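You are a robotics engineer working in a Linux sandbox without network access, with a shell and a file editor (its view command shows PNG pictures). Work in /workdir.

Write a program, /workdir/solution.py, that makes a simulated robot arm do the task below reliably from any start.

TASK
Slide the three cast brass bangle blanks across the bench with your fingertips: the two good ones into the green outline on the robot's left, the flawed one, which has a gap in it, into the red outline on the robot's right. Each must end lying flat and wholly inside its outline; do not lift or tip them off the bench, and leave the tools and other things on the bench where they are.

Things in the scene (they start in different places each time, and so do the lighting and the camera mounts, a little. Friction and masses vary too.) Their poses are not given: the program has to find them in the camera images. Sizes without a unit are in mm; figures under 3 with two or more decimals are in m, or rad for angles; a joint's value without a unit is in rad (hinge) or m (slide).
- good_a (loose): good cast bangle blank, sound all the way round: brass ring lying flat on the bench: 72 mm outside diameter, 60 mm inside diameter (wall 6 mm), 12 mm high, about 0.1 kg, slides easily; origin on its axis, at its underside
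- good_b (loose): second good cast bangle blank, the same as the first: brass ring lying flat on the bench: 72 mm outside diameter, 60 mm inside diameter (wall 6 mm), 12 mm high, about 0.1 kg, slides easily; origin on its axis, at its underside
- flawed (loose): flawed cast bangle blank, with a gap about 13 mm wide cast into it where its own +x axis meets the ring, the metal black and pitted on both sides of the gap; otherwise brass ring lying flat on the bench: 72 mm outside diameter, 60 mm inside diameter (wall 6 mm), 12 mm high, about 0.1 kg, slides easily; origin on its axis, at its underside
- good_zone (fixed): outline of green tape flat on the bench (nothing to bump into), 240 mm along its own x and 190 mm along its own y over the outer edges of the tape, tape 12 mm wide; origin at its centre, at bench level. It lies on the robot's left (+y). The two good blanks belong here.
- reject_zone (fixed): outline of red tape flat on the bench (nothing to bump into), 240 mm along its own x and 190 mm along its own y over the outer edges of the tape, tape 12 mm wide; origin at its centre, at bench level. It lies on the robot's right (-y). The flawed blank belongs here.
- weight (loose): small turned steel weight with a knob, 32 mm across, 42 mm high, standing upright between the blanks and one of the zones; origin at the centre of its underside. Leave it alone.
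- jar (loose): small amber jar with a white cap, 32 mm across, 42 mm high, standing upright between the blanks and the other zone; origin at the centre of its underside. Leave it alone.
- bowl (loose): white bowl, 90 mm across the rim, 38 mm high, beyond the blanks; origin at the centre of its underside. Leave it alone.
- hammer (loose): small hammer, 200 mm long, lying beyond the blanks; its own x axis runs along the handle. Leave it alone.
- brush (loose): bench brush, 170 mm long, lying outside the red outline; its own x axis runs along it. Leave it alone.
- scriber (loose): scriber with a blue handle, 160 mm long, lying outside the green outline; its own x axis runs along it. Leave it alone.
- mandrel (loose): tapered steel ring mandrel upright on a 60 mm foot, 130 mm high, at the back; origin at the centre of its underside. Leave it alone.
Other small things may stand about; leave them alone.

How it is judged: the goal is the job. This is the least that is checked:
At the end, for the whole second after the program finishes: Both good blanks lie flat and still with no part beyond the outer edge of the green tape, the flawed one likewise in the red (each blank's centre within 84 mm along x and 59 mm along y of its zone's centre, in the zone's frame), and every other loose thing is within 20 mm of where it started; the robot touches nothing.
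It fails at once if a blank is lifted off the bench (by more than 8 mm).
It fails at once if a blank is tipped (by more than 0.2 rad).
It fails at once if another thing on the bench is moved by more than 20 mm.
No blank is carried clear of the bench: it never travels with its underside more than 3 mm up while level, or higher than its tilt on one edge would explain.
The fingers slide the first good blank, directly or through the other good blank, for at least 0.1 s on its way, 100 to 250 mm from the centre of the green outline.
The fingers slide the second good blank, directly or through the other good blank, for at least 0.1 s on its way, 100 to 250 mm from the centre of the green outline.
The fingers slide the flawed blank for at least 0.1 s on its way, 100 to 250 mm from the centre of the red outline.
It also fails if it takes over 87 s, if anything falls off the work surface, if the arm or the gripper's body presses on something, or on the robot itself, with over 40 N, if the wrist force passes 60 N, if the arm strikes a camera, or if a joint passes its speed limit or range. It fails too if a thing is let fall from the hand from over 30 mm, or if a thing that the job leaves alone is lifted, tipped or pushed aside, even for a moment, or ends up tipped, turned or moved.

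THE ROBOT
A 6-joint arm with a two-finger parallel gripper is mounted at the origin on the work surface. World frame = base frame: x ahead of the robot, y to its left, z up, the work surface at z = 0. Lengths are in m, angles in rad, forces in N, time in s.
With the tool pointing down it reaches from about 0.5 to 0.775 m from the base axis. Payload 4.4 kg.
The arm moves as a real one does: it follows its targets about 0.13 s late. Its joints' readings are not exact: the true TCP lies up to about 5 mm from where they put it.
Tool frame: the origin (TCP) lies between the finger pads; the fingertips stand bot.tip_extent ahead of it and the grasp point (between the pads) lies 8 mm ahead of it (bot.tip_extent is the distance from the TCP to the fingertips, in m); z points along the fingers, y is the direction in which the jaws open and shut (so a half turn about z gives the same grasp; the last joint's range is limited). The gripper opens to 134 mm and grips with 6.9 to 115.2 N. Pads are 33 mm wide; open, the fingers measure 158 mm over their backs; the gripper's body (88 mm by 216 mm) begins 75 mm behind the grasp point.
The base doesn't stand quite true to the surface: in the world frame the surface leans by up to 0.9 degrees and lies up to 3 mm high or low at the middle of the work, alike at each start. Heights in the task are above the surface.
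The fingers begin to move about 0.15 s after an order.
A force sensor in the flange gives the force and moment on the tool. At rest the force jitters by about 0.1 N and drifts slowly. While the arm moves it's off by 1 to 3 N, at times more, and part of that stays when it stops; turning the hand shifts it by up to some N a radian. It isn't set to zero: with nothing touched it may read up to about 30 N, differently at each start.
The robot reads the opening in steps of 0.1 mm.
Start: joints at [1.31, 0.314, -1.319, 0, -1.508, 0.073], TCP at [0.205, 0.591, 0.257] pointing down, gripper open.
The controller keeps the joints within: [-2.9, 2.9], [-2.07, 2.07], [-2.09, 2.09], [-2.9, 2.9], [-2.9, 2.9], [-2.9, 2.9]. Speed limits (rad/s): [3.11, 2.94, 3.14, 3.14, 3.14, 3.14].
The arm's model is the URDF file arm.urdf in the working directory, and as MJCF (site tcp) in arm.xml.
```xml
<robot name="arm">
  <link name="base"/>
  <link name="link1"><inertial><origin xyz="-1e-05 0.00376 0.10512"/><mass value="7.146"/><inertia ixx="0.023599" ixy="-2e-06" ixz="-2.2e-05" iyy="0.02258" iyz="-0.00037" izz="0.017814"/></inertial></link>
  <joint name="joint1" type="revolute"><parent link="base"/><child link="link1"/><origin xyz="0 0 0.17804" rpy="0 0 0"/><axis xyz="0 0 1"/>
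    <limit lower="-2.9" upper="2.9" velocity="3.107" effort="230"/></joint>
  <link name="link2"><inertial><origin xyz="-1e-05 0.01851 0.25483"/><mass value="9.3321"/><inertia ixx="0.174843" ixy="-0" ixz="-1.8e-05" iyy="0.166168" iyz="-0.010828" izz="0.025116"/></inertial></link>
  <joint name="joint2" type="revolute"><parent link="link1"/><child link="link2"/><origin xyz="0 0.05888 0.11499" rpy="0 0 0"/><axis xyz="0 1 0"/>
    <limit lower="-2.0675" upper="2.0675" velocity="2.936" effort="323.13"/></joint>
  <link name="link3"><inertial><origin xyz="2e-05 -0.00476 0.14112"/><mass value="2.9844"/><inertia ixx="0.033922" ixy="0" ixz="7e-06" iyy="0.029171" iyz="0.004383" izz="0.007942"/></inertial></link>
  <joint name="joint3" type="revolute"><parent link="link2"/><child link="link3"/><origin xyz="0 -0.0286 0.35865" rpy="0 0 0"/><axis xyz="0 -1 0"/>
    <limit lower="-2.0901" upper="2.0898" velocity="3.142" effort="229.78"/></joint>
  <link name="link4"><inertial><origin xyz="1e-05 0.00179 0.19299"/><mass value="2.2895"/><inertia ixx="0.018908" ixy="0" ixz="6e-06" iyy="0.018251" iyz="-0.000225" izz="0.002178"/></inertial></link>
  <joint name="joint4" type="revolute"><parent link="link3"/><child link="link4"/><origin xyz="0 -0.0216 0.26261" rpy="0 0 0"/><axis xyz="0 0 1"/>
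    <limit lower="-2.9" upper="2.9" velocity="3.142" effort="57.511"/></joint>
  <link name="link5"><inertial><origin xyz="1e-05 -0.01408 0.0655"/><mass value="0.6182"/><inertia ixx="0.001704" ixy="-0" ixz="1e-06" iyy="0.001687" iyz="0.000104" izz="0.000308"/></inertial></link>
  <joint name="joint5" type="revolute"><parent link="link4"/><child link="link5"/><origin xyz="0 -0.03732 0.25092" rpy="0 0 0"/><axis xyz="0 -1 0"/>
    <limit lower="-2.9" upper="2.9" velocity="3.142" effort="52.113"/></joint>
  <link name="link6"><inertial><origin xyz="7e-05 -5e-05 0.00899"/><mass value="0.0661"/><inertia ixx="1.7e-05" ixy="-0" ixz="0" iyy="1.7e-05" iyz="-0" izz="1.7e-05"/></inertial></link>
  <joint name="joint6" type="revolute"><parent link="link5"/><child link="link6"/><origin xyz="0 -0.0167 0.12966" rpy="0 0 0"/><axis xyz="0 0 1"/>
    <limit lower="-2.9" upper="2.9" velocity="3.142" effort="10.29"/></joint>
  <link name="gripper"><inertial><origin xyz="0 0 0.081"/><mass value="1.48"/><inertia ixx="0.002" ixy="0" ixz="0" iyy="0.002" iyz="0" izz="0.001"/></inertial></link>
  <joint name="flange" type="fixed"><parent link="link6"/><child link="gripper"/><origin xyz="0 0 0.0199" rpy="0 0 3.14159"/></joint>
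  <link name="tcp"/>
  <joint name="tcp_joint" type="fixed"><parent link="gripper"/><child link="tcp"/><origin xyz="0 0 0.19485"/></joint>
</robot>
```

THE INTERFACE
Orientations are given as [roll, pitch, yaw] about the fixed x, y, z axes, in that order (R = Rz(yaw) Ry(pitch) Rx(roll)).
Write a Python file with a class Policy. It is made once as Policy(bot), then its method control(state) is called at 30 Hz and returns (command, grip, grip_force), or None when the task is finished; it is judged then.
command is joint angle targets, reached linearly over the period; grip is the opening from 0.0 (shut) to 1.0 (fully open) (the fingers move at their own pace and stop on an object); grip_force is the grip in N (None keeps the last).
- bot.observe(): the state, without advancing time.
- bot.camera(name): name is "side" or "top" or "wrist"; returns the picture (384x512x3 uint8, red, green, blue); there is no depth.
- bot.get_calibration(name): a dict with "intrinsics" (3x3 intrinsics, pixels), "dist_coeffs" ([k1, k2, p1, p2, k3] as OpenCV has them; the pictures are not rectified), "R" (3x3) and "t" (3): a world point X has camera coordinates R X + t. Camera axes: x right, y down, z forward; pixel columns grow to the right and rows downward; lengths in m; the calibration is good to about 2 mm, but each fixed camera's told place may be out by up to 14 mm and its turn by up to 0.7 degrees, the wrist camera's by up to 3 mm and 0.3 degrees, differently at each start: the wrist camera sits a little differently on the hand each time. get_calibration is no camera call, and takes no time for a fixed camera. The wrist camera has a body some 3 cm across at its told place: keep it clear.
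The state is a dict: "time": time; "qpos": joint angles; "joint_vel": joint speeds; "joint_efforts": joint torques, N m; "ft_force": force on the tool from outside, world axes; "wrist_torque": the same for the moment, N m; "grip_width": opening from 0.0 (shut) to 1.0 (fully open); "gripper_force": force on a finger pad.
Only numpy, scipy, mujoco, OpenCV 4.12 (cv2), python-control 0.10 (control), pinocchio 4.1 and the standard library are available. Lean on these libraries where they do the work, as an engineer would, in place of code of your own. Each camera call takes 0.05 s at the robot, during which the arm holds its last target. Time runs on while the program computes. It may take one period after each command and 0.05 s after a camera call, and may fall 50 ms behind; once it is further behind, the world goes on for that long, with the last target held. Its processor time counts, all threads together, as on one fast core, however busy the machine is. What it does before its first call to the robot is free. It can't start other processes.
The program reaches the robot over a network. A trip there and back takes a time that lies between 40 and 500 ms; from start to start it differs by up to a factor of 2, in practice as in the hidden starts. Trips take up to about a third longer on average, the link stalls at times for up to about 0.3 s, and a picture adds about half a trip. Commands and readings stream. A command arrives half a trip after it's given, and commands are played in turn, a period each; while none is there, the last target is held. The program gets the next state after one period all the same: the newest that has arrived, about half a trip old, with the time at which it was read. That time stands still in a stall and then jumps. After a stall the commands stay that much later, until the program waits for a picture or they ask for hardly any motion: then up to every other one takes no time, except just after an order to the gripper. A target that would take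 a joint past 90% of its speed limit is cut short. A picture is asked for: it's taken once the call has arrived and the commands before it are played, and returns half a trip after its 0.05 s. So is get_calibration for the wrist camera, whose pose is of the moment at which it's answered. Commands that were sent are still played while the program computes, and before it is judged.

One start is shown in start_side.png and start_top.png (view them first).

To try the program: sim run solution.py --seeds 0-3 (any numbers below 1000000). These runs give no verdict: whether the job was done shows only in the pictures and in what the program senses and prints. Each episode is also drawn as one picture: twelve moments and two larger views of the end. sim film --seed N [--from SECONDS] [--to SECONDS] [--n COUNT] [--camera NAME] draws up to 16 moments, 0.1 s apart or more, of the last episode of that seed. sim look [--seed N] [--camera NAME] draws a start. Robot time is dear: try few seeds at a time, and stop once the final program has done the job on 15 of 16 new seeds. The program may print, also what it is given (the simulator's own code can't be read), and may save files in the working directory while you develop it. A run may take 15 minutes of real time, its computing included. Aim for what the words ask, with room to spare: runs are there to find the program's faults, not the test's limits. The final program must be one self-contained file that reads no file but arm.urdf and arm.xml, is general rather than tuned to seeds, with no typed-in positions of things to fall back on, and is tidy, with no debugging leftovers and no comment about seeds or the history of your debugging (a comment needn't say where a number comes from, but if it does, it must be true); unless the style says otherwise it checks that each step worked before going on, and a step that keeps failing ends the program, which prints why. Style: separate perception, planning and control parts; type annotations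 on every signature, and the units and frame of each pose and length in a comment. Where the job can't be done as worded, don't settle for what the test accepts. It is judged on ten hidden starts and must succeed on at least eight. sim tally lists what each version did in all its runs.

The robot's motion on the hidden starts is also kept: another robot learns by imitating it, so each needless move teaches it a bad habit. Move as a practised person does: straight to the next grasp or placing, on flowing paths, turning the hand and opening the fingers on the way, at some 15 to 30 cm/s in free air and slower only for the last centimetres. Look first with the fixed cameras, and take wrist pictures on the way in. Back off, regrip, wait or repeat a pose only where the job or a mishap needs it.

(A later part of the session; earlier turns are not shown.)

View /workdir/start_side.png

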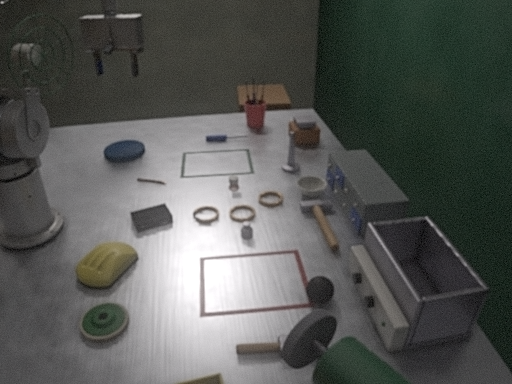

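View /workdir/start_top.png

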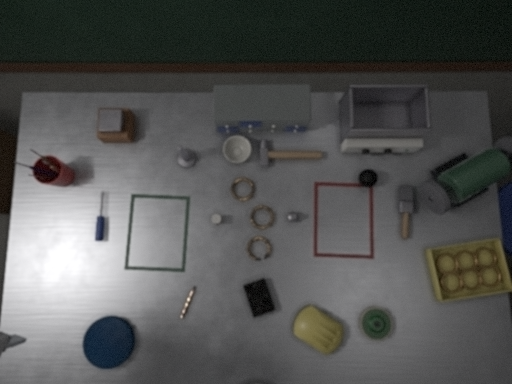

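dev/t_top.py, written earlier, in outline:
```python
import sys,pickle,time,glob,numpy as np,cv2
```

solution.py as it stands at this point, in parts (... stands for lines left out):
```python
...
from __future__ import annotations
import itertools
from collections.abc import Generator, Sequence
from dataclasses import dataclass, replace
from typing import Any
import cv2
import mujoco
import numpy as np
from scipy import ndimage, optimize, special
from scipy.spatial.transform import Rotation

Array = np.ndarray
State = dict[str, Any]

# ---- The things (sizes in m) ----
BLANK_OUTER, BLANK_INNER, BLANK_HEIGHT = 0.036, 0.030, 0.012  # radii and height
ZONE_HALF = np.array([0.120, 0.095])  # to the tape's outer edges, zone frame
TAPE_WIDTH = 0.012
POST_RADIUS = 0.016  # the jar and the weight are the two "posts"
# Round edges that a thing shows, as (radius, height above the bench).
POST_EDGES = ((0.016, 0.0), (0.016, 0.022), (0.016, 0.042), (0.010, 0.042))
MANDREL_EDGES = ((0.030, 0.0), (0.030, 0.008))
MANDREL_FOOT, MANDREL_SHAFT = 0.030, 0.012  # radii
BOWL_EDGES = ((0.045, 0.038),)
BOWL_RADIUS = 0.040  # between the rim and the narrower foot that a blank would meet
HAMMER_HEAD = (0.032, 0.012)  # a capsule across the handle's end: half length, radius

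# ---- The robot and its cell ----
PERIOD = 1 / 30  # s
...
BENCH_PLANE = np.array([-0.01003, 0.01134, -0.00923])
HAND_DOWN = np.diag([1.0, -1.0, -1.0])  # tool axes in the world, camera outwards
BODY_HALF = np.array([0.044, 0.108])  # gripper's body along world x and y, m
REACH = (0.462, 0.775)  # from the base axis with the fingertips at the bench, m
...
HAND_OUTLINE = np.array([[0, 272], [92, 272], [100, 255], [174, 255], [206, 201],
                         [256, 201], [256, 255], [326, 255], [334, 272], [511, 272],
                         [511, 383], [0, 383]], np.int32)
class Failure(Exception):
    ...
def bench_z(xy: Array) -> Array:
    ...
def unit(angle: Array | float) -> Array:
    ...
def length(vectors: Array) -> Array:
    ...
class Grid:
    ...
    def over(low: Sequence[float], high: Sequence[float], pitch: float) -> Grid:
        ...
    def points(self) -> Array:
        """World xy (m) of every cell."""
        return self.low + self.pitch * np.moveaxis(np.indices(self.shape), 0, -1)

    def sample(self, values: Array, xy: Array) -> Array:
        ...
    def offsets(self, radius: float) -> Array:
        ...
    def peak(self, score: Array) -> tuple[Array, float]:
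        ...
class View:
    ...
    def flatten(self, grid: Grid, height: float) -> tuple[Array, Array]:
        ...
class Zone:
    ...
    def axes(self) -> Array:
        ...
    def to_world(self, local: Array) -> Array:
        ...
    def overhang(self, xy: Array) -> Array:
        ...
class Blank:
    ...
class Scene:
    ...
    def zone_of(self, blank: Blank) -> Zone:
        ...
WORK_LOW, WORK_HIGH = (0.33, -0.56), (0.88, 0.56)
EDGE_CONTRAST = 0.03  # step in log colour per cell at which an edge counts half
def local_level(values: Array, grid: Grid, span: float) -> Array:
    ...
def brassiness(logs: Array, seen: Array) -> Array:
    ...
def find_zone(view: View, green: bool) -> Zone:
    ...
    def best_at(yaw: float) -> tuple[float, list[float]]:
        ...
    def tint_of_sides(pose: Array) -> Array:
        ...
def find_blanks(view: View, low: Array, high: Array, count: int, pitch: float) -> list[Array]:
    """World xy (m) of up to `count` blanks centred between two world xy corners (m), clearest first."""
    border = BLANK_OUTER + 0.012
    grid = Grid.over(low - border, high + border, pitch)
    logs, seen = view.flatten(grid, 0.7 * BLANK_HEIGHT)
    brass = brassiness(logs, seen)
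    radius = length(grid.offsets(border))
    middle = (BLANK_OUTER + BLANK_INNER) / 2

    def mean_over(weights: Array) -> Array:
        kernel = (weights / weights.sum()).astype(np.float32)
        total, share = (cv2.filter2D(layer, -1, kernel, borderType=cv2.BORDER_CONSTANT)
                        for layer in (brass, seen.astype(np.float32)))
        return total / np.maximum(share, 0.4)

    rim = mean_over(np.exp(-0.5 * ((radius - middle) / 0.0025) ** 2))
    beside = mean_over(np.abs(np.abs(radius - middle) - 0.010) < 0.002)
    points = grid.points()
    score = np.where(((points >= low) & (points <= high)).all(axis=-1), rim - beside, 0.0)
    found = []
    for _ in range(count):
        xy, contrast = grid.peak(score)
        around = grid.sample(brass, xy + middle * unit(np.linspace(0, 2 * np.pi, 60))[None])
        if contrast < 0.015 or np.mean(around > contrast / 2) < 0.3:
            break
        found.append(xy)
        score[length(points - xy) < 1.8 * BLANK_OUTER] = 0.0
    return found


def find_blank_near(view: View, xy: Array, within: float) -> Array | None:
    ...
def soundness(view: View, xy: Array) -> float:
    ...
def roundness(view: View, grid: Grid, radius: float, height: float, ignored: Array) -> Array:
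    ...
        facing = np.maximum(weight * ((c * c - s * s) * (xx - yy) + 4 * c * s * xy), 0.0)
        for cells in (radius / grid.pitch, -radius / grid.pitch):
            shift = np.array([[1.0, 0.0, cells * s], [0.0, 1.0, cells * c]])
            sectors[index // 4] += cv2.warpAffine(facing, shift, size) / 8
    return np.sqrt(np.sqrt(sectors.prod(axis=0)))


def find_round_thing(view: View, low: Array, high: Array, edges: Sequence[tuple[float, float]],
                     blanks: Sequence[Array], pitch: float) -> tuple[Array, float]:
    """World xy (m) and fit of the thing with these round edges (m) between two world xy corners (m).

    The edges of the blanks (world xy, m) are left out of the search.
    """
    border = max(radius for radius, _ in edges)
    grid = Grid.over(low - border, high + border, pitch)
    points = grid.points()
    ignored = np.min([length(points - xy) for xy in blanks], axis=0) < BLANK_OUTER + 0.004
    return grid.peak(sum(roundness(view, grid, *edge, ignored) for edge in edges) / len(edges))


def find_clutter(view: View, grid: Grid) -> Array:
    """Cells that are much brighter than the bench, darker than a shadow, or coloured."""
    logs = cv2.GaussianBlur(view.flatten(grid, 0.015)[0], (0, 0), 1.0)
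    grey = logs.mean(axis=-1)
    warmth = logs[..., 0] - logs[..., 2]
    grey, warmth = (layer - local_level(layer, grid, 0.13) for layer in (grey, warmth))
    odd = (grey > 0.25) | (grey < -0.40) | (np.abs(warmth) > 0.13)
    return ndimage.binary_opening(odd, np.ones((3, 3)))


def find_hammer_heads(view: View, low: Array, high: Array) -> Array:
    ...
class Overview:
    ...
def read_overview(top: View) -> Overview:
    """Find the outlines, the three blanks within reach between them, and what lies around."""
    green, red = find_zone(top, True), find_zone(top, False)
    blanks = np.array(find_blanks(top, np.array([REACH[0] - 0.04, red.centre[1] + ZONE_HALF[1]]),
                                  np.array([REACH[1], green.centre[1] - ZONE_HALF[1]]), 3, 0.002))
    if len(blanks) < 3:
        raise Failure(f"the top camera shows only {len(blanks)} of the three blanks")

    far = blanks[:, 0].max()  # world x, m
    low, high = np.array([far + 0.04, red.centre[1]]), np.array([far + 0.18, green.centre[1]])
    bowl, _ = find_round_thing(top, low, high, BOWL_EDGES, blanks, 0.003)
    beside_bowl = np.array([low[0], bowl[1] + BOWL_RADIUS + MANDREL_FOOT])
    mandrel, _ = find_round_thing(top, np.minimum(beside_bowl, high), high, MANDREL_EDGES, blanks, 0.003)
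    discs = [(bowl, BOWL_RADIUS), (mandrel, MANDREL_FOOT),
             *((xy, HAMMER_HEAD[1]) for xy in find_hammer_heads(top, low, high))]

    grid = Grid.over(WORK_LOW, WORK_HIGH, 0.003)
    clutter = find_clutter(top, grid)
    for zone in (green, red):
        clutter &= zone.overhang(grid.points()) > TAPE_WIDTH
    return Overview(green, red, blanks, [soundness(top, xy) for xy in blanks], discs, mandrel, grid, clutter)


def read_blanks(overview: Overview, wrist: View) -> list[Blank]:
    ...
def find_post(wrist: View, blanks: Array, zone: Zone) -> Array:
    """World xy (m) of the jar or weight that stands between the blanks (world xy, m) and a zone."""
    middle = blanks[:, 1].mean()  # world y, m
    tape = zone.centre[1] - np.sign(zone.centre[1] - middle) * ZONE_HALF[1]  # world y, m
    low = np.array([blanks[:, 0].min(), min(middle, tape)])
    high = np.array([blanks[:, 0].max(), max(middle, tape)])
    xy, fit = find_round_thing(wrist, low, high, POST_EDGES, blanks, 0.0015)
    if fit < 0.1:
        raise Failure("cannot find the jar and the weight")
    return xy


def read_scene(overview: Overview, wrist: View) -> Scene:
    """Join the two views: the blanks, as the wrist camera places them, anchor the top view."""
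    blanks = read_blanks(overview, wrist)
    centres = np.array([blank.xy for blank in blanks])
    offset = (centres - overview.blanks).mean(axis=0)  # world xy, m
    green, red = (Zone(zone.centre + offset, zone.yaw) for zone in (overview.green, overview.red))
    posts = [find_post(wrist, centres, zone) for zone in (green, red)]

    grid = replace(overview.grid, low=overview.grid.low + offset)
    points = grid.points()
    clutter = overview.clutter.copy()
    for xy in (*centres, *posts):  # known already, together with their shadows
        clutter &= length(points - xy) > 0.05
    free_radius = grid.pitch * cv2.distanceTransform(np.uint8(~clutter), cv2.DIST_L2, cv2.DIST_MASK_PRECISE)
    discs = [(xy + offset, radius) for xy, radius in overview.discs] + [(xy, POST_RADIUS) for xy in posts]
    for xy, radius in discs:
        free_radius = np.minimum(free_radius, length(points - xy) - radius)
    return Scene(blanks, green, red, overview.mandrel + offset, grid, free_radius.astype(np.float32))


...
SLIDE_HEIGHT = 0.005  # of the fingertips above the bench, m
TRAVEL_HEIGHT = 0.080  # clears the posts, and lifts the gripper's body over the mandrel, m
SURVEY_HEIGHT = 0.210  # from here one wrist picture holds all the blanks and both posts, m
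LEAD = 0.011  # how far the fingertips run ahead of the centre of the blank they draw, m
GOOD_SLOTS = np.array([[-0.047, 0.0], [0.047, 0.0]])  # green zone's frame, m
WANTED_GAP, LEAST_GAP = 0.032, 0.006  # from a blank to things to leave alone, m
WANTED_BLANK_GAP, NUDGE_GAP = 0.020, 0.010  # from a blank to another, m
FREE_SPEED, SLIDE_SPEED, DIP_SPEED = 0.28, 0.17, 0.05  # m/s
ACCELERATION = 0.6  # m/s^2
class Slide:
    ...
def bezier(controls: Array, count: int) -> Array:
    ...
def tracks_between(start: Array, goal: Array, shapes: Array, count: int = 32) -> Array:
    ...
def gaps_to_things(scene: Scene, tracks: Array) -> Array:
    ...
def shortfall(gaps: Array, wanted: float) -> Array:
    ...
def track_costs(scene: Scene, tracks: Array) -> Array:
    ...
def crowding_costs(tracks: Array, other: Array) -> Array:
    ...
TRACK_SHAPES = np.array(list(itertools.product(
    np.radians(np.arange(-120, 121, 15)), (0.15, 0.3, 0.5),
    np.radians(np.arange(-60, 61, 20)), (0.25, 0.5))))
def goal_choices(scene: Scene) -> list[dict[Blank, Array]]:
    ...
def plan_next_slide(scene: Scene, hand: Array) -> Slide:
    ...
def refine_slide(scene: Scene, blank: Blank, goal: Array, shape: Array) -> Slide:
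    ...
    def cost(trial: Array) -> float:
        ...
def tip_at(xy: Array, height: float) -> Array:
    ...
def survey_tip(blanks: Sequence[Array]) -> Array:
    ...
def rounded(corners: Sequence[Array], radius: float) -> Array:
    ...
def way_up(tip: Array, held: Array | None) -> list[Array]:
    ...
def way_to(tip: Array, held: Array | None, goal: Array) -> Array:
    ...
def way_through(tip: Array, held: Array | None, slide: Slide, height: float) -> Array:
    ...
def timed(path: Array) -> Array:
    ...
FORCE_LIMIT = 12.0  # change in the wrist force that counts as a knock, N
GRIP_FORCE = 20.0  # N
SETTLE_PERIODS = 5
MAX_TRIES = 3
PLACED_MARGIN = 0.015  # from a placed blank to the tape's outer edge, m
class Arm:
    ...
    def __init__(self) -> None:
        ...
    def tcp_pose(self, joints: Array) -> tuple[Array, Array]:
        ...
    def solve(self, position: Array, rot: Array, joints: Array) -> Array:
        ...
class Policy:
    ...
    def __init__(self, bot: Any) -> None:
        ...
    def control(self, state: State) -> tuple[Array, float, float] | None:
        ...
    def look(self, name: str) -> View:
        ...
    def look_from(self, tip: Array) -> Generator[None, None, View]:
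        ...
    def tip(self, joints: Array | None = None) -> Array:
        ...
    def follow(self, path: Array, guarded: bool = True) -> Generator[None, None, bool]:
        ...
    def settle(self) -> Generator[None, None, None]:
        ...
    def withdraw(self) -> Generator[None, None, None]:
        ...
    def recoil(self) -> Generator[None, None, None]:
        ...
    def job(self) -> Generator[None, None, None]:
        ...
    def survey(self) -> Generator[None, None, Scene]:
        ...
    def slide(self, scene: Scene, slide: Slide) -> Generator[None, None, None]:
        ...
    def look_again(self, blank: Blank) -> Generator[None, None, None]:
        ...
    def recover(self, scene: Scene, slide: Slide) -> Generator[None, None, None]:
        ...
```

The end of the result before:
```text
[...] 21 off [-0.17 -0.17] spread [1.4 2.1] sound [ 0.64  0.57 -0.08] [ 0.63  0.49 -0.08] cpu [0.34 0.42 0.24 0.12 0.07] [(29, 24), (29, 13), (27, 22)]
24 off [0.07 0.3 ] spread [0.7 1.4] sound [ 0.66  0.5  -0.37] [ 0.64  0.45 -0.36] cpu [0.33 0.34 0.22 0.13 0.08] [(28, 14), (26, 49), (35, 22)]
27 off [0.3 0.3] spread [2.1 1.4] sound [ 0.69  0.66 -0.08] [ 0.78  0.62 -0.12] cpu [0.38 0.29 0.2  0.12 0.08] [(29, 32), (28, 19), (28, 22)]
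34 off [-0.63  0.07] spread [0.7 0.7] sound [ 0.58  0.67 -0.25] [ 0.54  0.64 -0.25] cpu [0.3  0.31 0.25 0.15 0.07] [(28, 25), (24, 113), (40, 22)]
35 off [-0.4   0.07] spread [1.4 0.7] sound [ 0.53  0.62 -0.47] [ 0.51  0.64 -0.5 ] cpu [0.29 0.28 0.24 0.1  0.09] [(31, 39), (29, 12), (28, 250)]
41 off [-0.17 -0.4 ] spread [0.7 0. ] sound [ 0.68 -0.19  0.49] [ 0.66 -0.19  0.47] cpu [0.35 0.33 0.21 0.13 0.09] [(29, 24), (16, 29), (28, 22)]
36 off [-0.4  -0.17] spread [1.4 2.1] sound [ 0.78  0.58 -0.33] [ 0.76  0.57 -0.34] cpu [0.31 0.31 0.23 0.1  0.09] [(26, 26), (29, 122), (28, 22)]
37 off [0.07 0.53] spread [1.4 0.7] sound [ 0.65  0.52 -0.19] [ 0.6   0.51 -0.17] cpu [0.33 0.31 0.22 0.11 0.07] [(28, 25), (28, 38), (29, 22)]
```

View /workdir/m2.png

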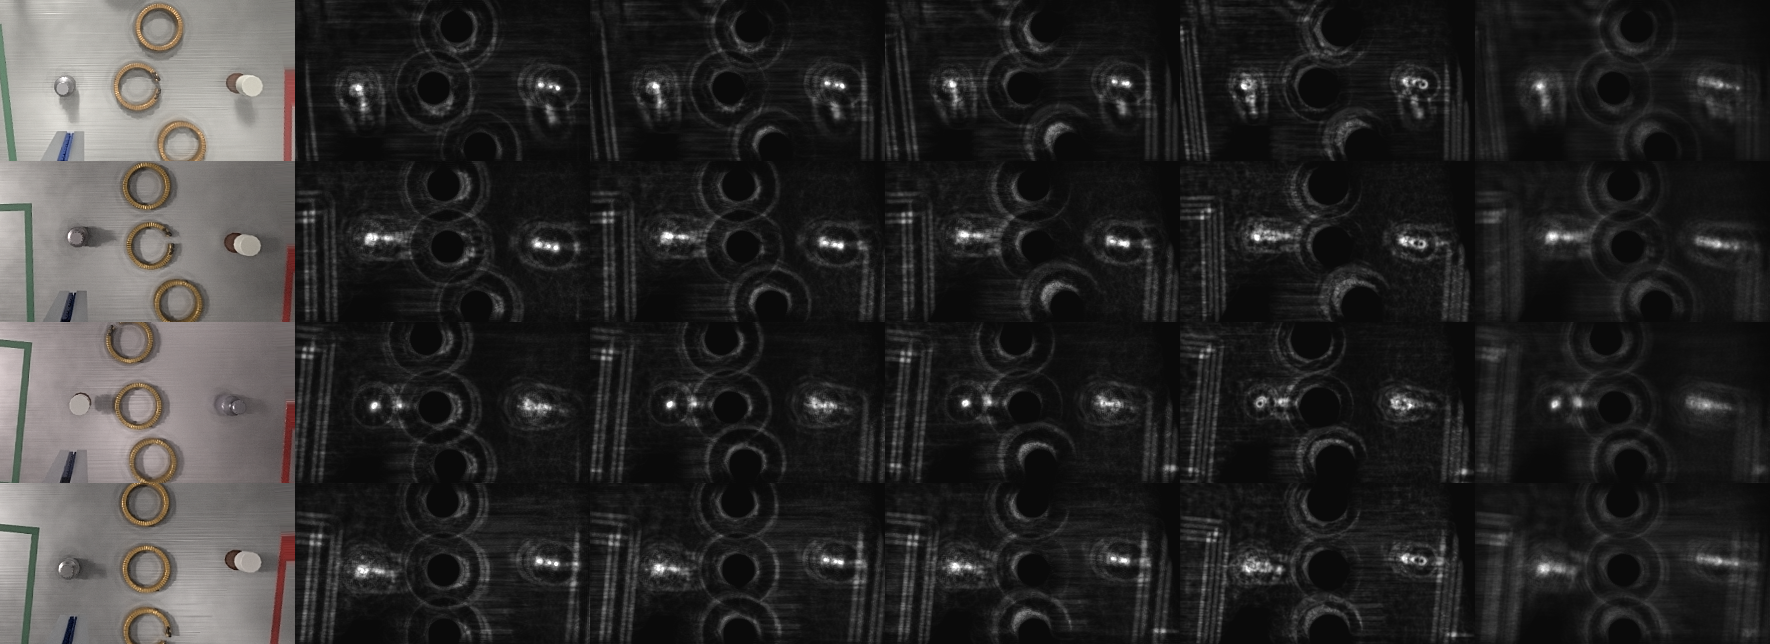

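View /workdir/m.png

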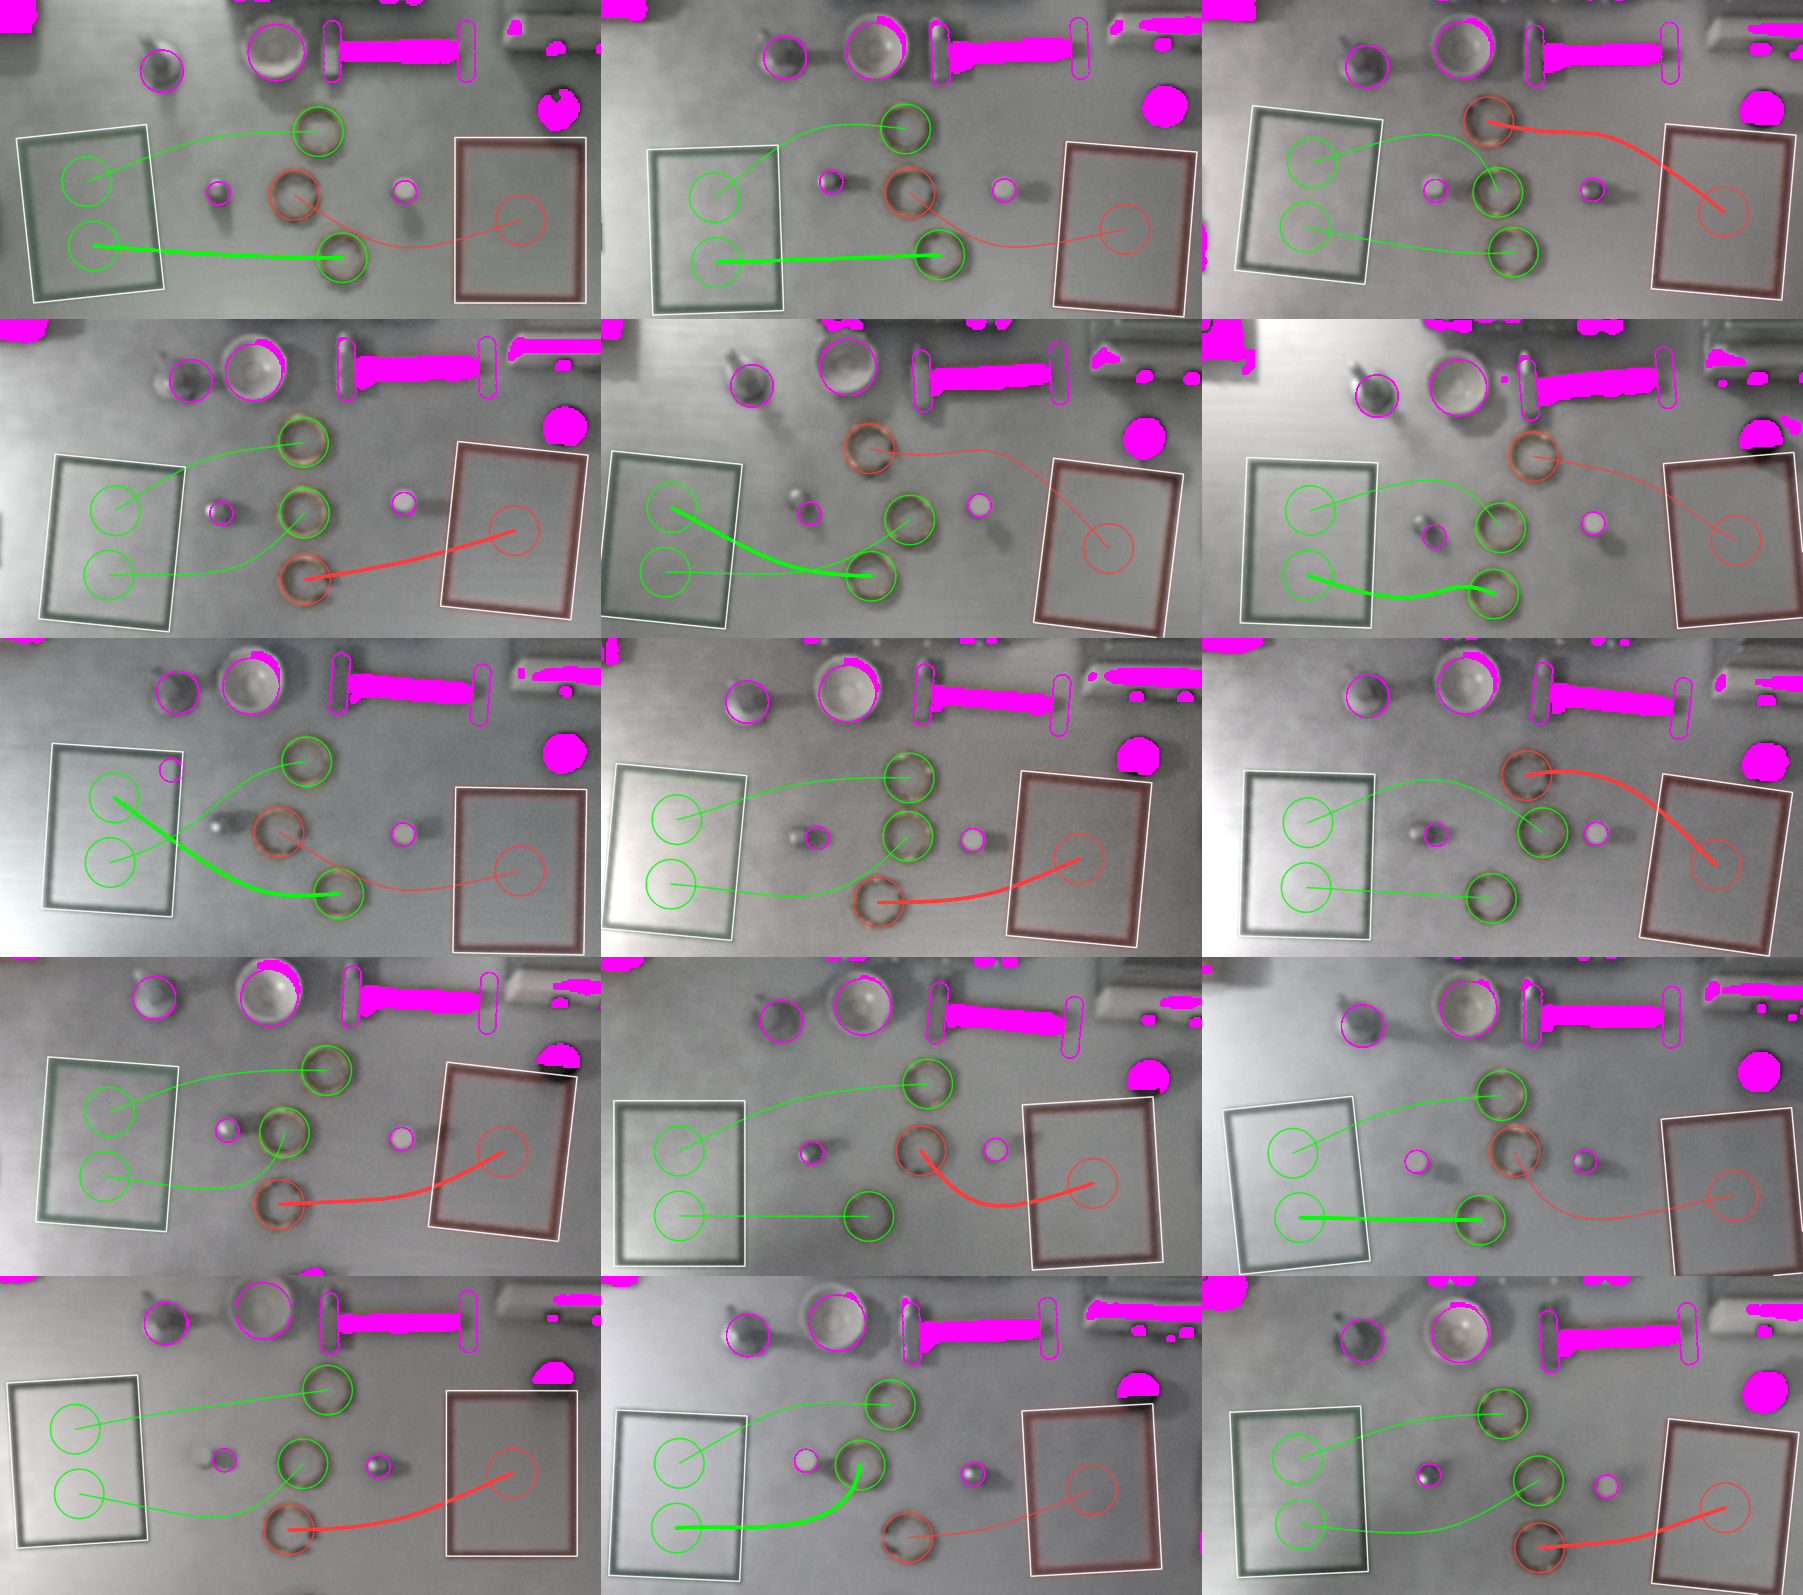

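```bash
cd /workdir; cat > dev/t_rz.py <<'E'
import sys,pickle,numpy as np,cv2
sys.path.insert(0,'.');sys.path.insert(0,'dev');import solution as S
from t_top import mk
np.set_printoptions(precision=0,suppress=True,linewidth=220)
rs=np.arange(8,18.1,1);zs=np.arange(0,47,3)
for name,cs in (('weight',[(.582,.134),(.598,.117),(.587,-.115),(.58,.13)]),('jar',[(.583,-.134),(.586,-.134),(.585,.112),(.594,-.134)])):
  T=np.zeros((len(zs),len(rs)))
  for k,c in enumerate(cs):
    P=pickle.load(open(f'data/p1_{k}.pkl','rb'))['pics'];vs=[mk(P[i]['im'],P[i]['cal'],True) for i in (4,7 if k==0 else 5,9 if k==0 else 7)]
    c=np.array(c);g=S.Grid.over(c-.03,c+.03,.001);ign=np.zeros(g.shape,bool)
    for i,z in enumerate(zs):
      for j,r in enumerate(rs): T[i,j]+=sum(cv2.dilate(S.roundness(v,g,r/1e3,z/1e3,ign),np.ones((2,2))) for v in vs)[23:38,23:38].max()
  print(name,'\n',np.vstack([np.r_[0,rs],np.c_[zs,T*10]]))
E
python dev/t_rz.py
```

```text
weight 
 [[ 0.  8.  9. 10. 11. 12. 13. 14. 15. 16. 17. 18.]
 [ 0. 40. 43. 44. 42. 44. 46. 49. 51. 54. 56. 55.]
 [ 3. 40. 44. 43. 43. 44. 45. 48. 49. 54. 56. 54.]
 [ 6. 42. 44. 43. 43. 44. 45. 47. 48. 52. 54. 51.]
 [ 9. 43. 47. 44. 42. 42. 44. 45. 47. 49. 51. 50.]
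 [12. 42. 46. 43. 43. 45. 45. 44. 46. 48. 49. 47.]
 [15. 41. 43. 43. 43. 46. 46. 46. 46. 46. 48. 44.]
 [18. 42. 41. 43. 43. 46. 48. 46. 48. 47. 45. 43.]
 [21. 43. 42. 45. 46. 45. 47. 47. 51. 46. 44. 42.]
 [24. 44. 44. 45. 46. 44. 45. 47. 51. 45. 43. 41.]
 [27. 46. 47. 46. 48. 43. 44. 45. 48. 46. 40. 39.]
 [30. 47. 48. 47. 48. 42. 44. 44. 45. 45. 40. 37.]
 [33. 48. 50. 51. 49. 43. 41. 41. 43. 44. 39. 37.]
 [36. 49. 52. 53. 51. 42. 39. 39. 40. 42. 38. 36.]
 [39. 50. 54. 55. 52. 41. 39. 39. 38. 38. 36. 34.]
 [42. 52. 55. 54. 49. 41. 37. 38. 37. 36. 33. 31.]
 [45. 50. 53. 52. 46. 39. 37. 36. 37. 34. 31. 29.]]
jar 
 [[ 0.  8.  9. 10. 11. 12. 13. 14. 15. 16. 17. 18.]
 [ 0. 41. 45. 50. 53. 56. 60. 62. 63. 64. 59. 49.]
 [ 3. 39. 43. 47. 50. 55. 59. 62. 62. 66. 62. 53.]
 [ 6. 37. 40. 43. 48. 52. 57. 61. 61. 65. 62. 53.]
 [ 9. 32. 35. 38. 45. 49. 52. 55. 59. 62. 60. 51.]
 [12. 32. 33. 35. 39. 44. 47. 50. 54. 59. 56. 48.]
 [15. 31. 31. 34. 36. 39. 41. 45. 49. 53. 52. 46.]
 [18. 30. 31. 34. 36. 39. 40. 42. 46. 47. 48. 45.]
 [21. 30. 32. 34. 37. 40. 42. 47. 48. 48. 48. 46.]
 [24. 31. 32. 34. 38. 41. 45. 50. 52. 51. 48. 47.]
 [27. 29. 32. 33. 36. 41. 44. 51. 54. 52. 51. 50.]
 [30. 27. 29. 31. 34. 39. 43. 49. 53. 55. 53. 51.]
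 [33. 22. 25. 28. 31. 37. 42. 48. 53. 54. 54. 50.]
 [36. 23. 25. 28. 31. 37. 46. 56. 56. 53. 53. 50.]
 [39. 24. 26. 29. 32. 38. 50. 61. 58. 50. 49. 46.]
 [42. 23. 25. 28. 32. 38. 52. 61. 56. 46. 43. 41.]
 [45. 23. 25. 28. 32. 38. 52. 57. 52. 43. 36. 33.]]
```

```bash
cd /workdir; python - <<'E'
s=open('solution.py').read()
def rep(a,b):
    global s
    assert s.count(a)==1,a
    s=s.replace(a,b)
def cut(a,b,new):
    global s
    i=s.index(a);j=s.index(b,i);s=s[:i]+new+s[j:]
rep("POST_EDGES = ((0.016, 0.0), (0.016, 0.022), (0.016, 0.042), (0.010, 0.042))\n","""WEIGHT_EDGES = ((0.016, 0.002), (0.015, 0.023), (0.0095, 0.041))
JAR_EDGES = ((0.016, 0.002), (0.016, 0.030), (0.0143, 0.041))
""")
cut("def find_round_thing(","def find_clutter(",'''def find_round_thing(view: View, grid: Grid, shapes: Sequence[Edges], taken: Array) -> tuple[Array, float]:
    """World xy (m) and fit of a thing of one of these shapes, off the cells that are taken."""
    maps = {edge: roundness(view, grid, *edge, taken) for edge in set().union(*shapes)}
    fit = np.max([np.mean([maps[edge] for edge in edges], axis=0) for edges in shapes], axis=0)
    return grid.peak(fit * ~taken)


def cells_near(grid: Grid, centres: Array, radius: float) -> Array:
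    """The cells within a radius (m) of any of the centres (world xy, m)."""
    points = grid.points()
    return np.any([length(points - xy) < radius for xy in centres], axis=0)


''')
rep("State = dict[str, Any]\n","State = dict[str, Any]\nEdges = tuple[tuple[float, float], ...]\n")
cut("    low, high = np.array([far + 0.04, red","    grid = Grid.over(WORK_LOW, WORK_HIGH, 0.003)",'''    back = Grid.over((far + 0.02, red.centre[1]), (far + 0.2, green.centre[1]), 0.003)
    taken = cells_near(back, blanks, BLANK_OUTER + 0.004)
    bowl, _ = find_round_thing(top, back, [BOWL_EDGES], taken)
    heads = find_hammer_heads(top, np.array([far + 0.04, red.centre[1]]), np.array([far + 0.18, bowl[1]]))
    taken |= back.points()[..., 1] < bowl[1] + 0.055  # the mandrel matters on the green side
    mandrel, _ = find_round_thing(top, back, [MANDREL_EDGES], taken)
    discs = [(bowl, BOWL_RADIUS), (mandrel, MANDREL_FOOT), *((xy, HAMMER_HEAD[1]) for xy in heads)]

''')
cut("    middle = blanks[:, 1].mean()  # world y, m\n    tape","    if fit < 0.1:",'''    middle = blanks[:, 1].mean()  # world y, m
    tape = zone.centre[1] - np.sign(zone.centre[1] - middle) * (ZONE_HALF[1] - TAPE_WIDTH)  # world y, m
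    grid = Grid.over((blanks[:, 0].min(), min(middle, tape)), (blanks[:, 0].max(), max(middle, tape)), 0.0015)
    taken = cells_near(grid, blanks, BLANK_OUTER + 0.004) | (zone.overhang(grid.points()) < 0.005)
    xy, fit = find_round_thing(wrist, grid, [JAR_EDGES, WEIGHT_EDGES], taken)
''')
cut("    clutter = overview.clutter.copy()","    free_radius = grid.pitch",'''    clutter = overview.clutter & ~cells_near(grid, np.vstack([centres, posts]), 0.05)
''')
rep("    points = grid.points()\n    clutter = overview","    points = grid.points()\n    # Clutter at the blanks and the posts is those things themselves, or their shadows.\n    clutter = overview")
rep("return self.low + self.pitch * np.moveaxis(np.indices(self.shape), 0, -1)","return self.low + self.pitch * np.stack(np.indices(self.shape), axis=-1)")
open('solution.py','w').write(s)
E
python dev/t_all.py | head -4
cat > dev/wrap_tail.py <<'E'


import pickle as _pk, os as _os
_Base = Policy
class Policy(_Base):
    def __init__(s, bot):
        s.D = {'views': [], 'log': [], 'slides': []}
        super().__init__(bot)
    def look(s, name):
        v = super().look(name)
        s.D['views'].append((name, dict(vars(v)), s.tip(), s.bot.observe(), len(s.D['log'])))
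        return v
    def slide(s, scene, slide):
        i0 = len(s.D['log'])
        yield from super().slide(scene, slide)
        s.D['slides'].append((slide.track, slide.blank.flawed, slide.blank.xy, i0, len(s.D['log'])))
        print('slide', 'flawed' if slide.blank.flawed else 'good', 'err', np.round((slide.blank.xy-slide.track[-1])*1e3), 'margin', round(-1e3*(scene.zone_of(slide.blank).overhang(slide.blank.xy)+.036)), 'gap', round(1e3*gaps_to_things(scene, slide.track[None]).min()), 't', round(s.state['time'],1))
    def control(s, st):
        r = super().control(st)
        s.D['log'].append((st, s.target))
        if r is None:
            for c in ('top','side','wrist'): s.D['end_'+c] = s.bot.camera(c)
            k = len([f for f in _os.listdir('data') if f.startswith('r_')])
            _pk.dump(s.D, open(f'data/r_{k}.pkl', 'wb')); print('saved', k)
        return r
E
cat solution.py dev/wrap_tail.py > dev/w.py; sim run dev/w.py --seeds 16-17
```

```text
0 off [  8.47 -20.7 ] spread [0.7 1.4] sound [0.93 0.87 0.21] [ 0.68  0.8  -0.29] cpu [0.33 0.41 0.21 0.09 0.07] [(36, 18), (28, 26), (29, 22)]
1 off [-2.97  6.13] spread [2.1 2.1] sound [0.91 0.9  0.19] [ 0.53  0.86 -0.21] cpu [0.33 0.41 0.24 0.09 0.08] [(57, 19), (28, 21), (27, 212)]
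2 off [ 8.   -5.07] spread [1.4 4.2] sound [0.93 0.93 0.19] [ 0.76  0.55 -0.32] cpu [0.33 0.38 0.22 0.09 0.06] [(28, 16), (27, 22), (27, 191)]
3 off [-15.8  -6.7] spread [2.8 1.4] sound [0.9  0.93 0.27] [ 0.77  0.84 -0.26] cpu [0.32 0.39 0.2  0.12 0.07] [(30, 24), (29, 30), (28, 21)]
seed 16: ran (21.12 s, 0.17 s of it while the program computed)
  peaks (forces smoothed over 0.04 s; joint_speed as a share of its limit): {'wrist_N': 1.88, 'joint_speed': 0.19}
  printed:
    slide good err [-2. -4.] margin 35 gap 33 t 7.2
    slide good err [-8. -5.] margin 45 gap 28 t 12.3
    slide flawed err [-7.  5.] margin 53 gap 17 t 17.8
    Done: the good blanks are in the green outline, the flawed one in the red.
    saved 0
seed 17: ran (21.38 s, 0.2 s of it while the program computed)
  peaks (forces smoothed over 0.04 s; joint_speed as a share of its limit): {'wrist_N': 1.84, 'joint_speed': 0.17}
  printed:
    slide good err [ 2. -5.] margin 39 gap 34 t 7.7
    slide good err [-3. -5.] margin 40 gap 29 t 12.8
    slide flawed err [3. 5.] margin 54 gap 28 t 18.0
    Done: the good blanks are in the green outline, the flawed one in the red.
    saved 1
seed 16 drawn, picture: /workdir/pics/film_8_16.png
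seed 17 drawn, picture: /workdir/pics/film_8_17.png
2 run
```

View /workdir/pics/film_8_16.png

```bash
cd /workdir; cat > dev/rep.py <<'E'
import sys,pickle,numpy as np,cv2
sys.path.insert(0,'.');sys.path.insert(0,'dev');import solution as S
import matplotlib; matplotlib.use('Agg'); import matplotlib.pyplot as plt
arm=S.Arm()
def tip(q):
    p,R=arm.tcp_pose(q);p=p+.019*R[:,2];p[2]-=S.bench_z(p[:2]);return p
ks=[int(a) for a in sys.argv[1:]]
fig,ax=plt.subplots(len(ks),4,figsize=(20,4.5*len(ks)),squeeze=False)
for k,a in zip(ks,ax):
    D=pickle.load(open(f'data/r_{k}.pkl','rb'))
    t=np.array([s['time'] for s,_ in D['log']]);P=np.array([tip(s['qpos']) for s,_ in D['log']]);C=np.array([tip(q) for _,q in D['log']]);F=np.array([s['ft_force'] for s,_ in D['log']])
    a[0].plot(t,P[:,2]*1e3,t,C[:,2]*1e3);a[0].set_ylim(0,25);a[0].grid()
    a[1].plot(t[2:],S.length(P[2:]-P[:-2])/np.maximum(t[2:]-t[:-2],1e-3));a[1].plot(t,S.length(F-F[0])/20,lw=.5);a[1].grid()
    a[2].plot(-P[:,1],P[:,0],-C[:,1],C[:,0]);a[2].axis('equal');a[2].set_xlim(-.4,.4);a[2].set_ylim(.4,.75)
    a[3].plot(-P[:,1],P[:,2],-C[:,1],C[:,2]);a[3].axis('equal');a[3].set_xlim(-.4,.4)
    for tr,fl,xy,i0,i1 in D['slides']:
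        p=P[i0:i1];j=np.where((p[1:,2]<.012)&(p[:-1,2]>=.012))[0][-1]+1
        print(k,'entry err',((p[j,:2]-tr[0])*1e3).round(1),'z',(p[j+8:,2].min()*1e3).round(1),(p[j+8:,2].max()*1e3).round(1))
plt.tight_layout();plt.savefig('m.png',dpi=90)
E
python dev/rep.py 0 1
```

View /workdir/m.png

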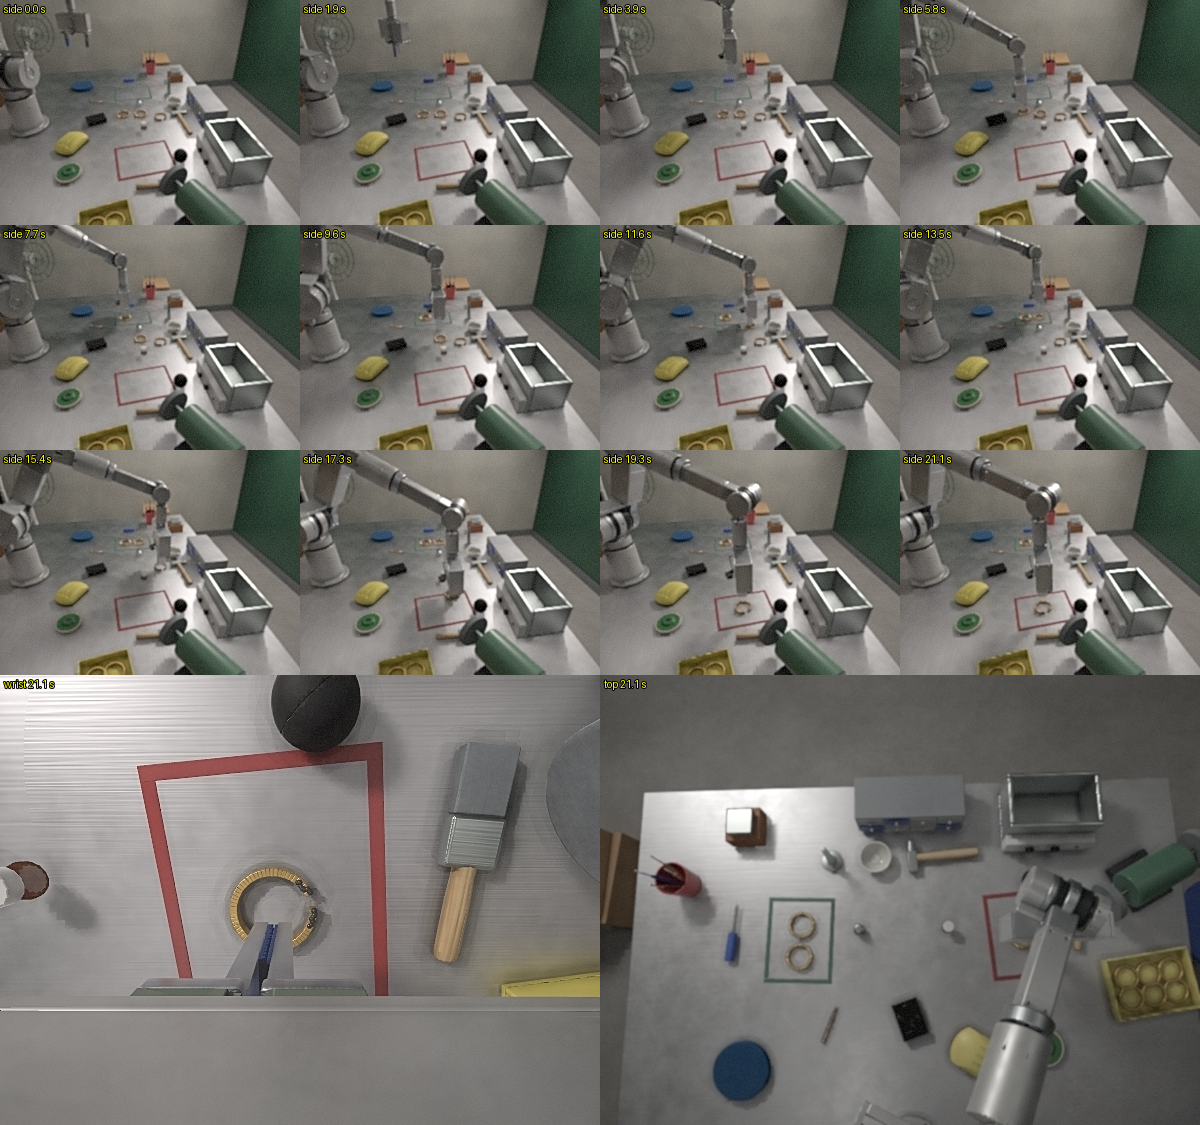

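```text
0 entry err [ 0.7 -0.1] z 3.1 5.0
0 entry err [0.4 0.6] z 2.9 5.5
0 entry err [0.4 0.5] z 1.2 5.3
1 entry err [ 0.5 -0.5] z 2.3 6.3
1 entry err [0.4 0.7] z 1.9 6.1
1 entry err [0.1 0.2] z 1.0 6.7
Ignoring fixed y limits to fulfill fixed data aspect with adjustable data limits.
Ignoring fixed y limits to fulfill fixed data aspect with adjustable data limits.
Ignoring fixed x limits to fulfill fixed data aspect with adjustable data limits.
Ignoring fixed x limits to fulfill fixed data aspect with adjustable data limits.
Ignoring fixed x limits to fulfill fixed data aspect with adjustable data limits.
Ignoring fixed x limits to fulfill fixed data aspect with adjustable data limits.
```

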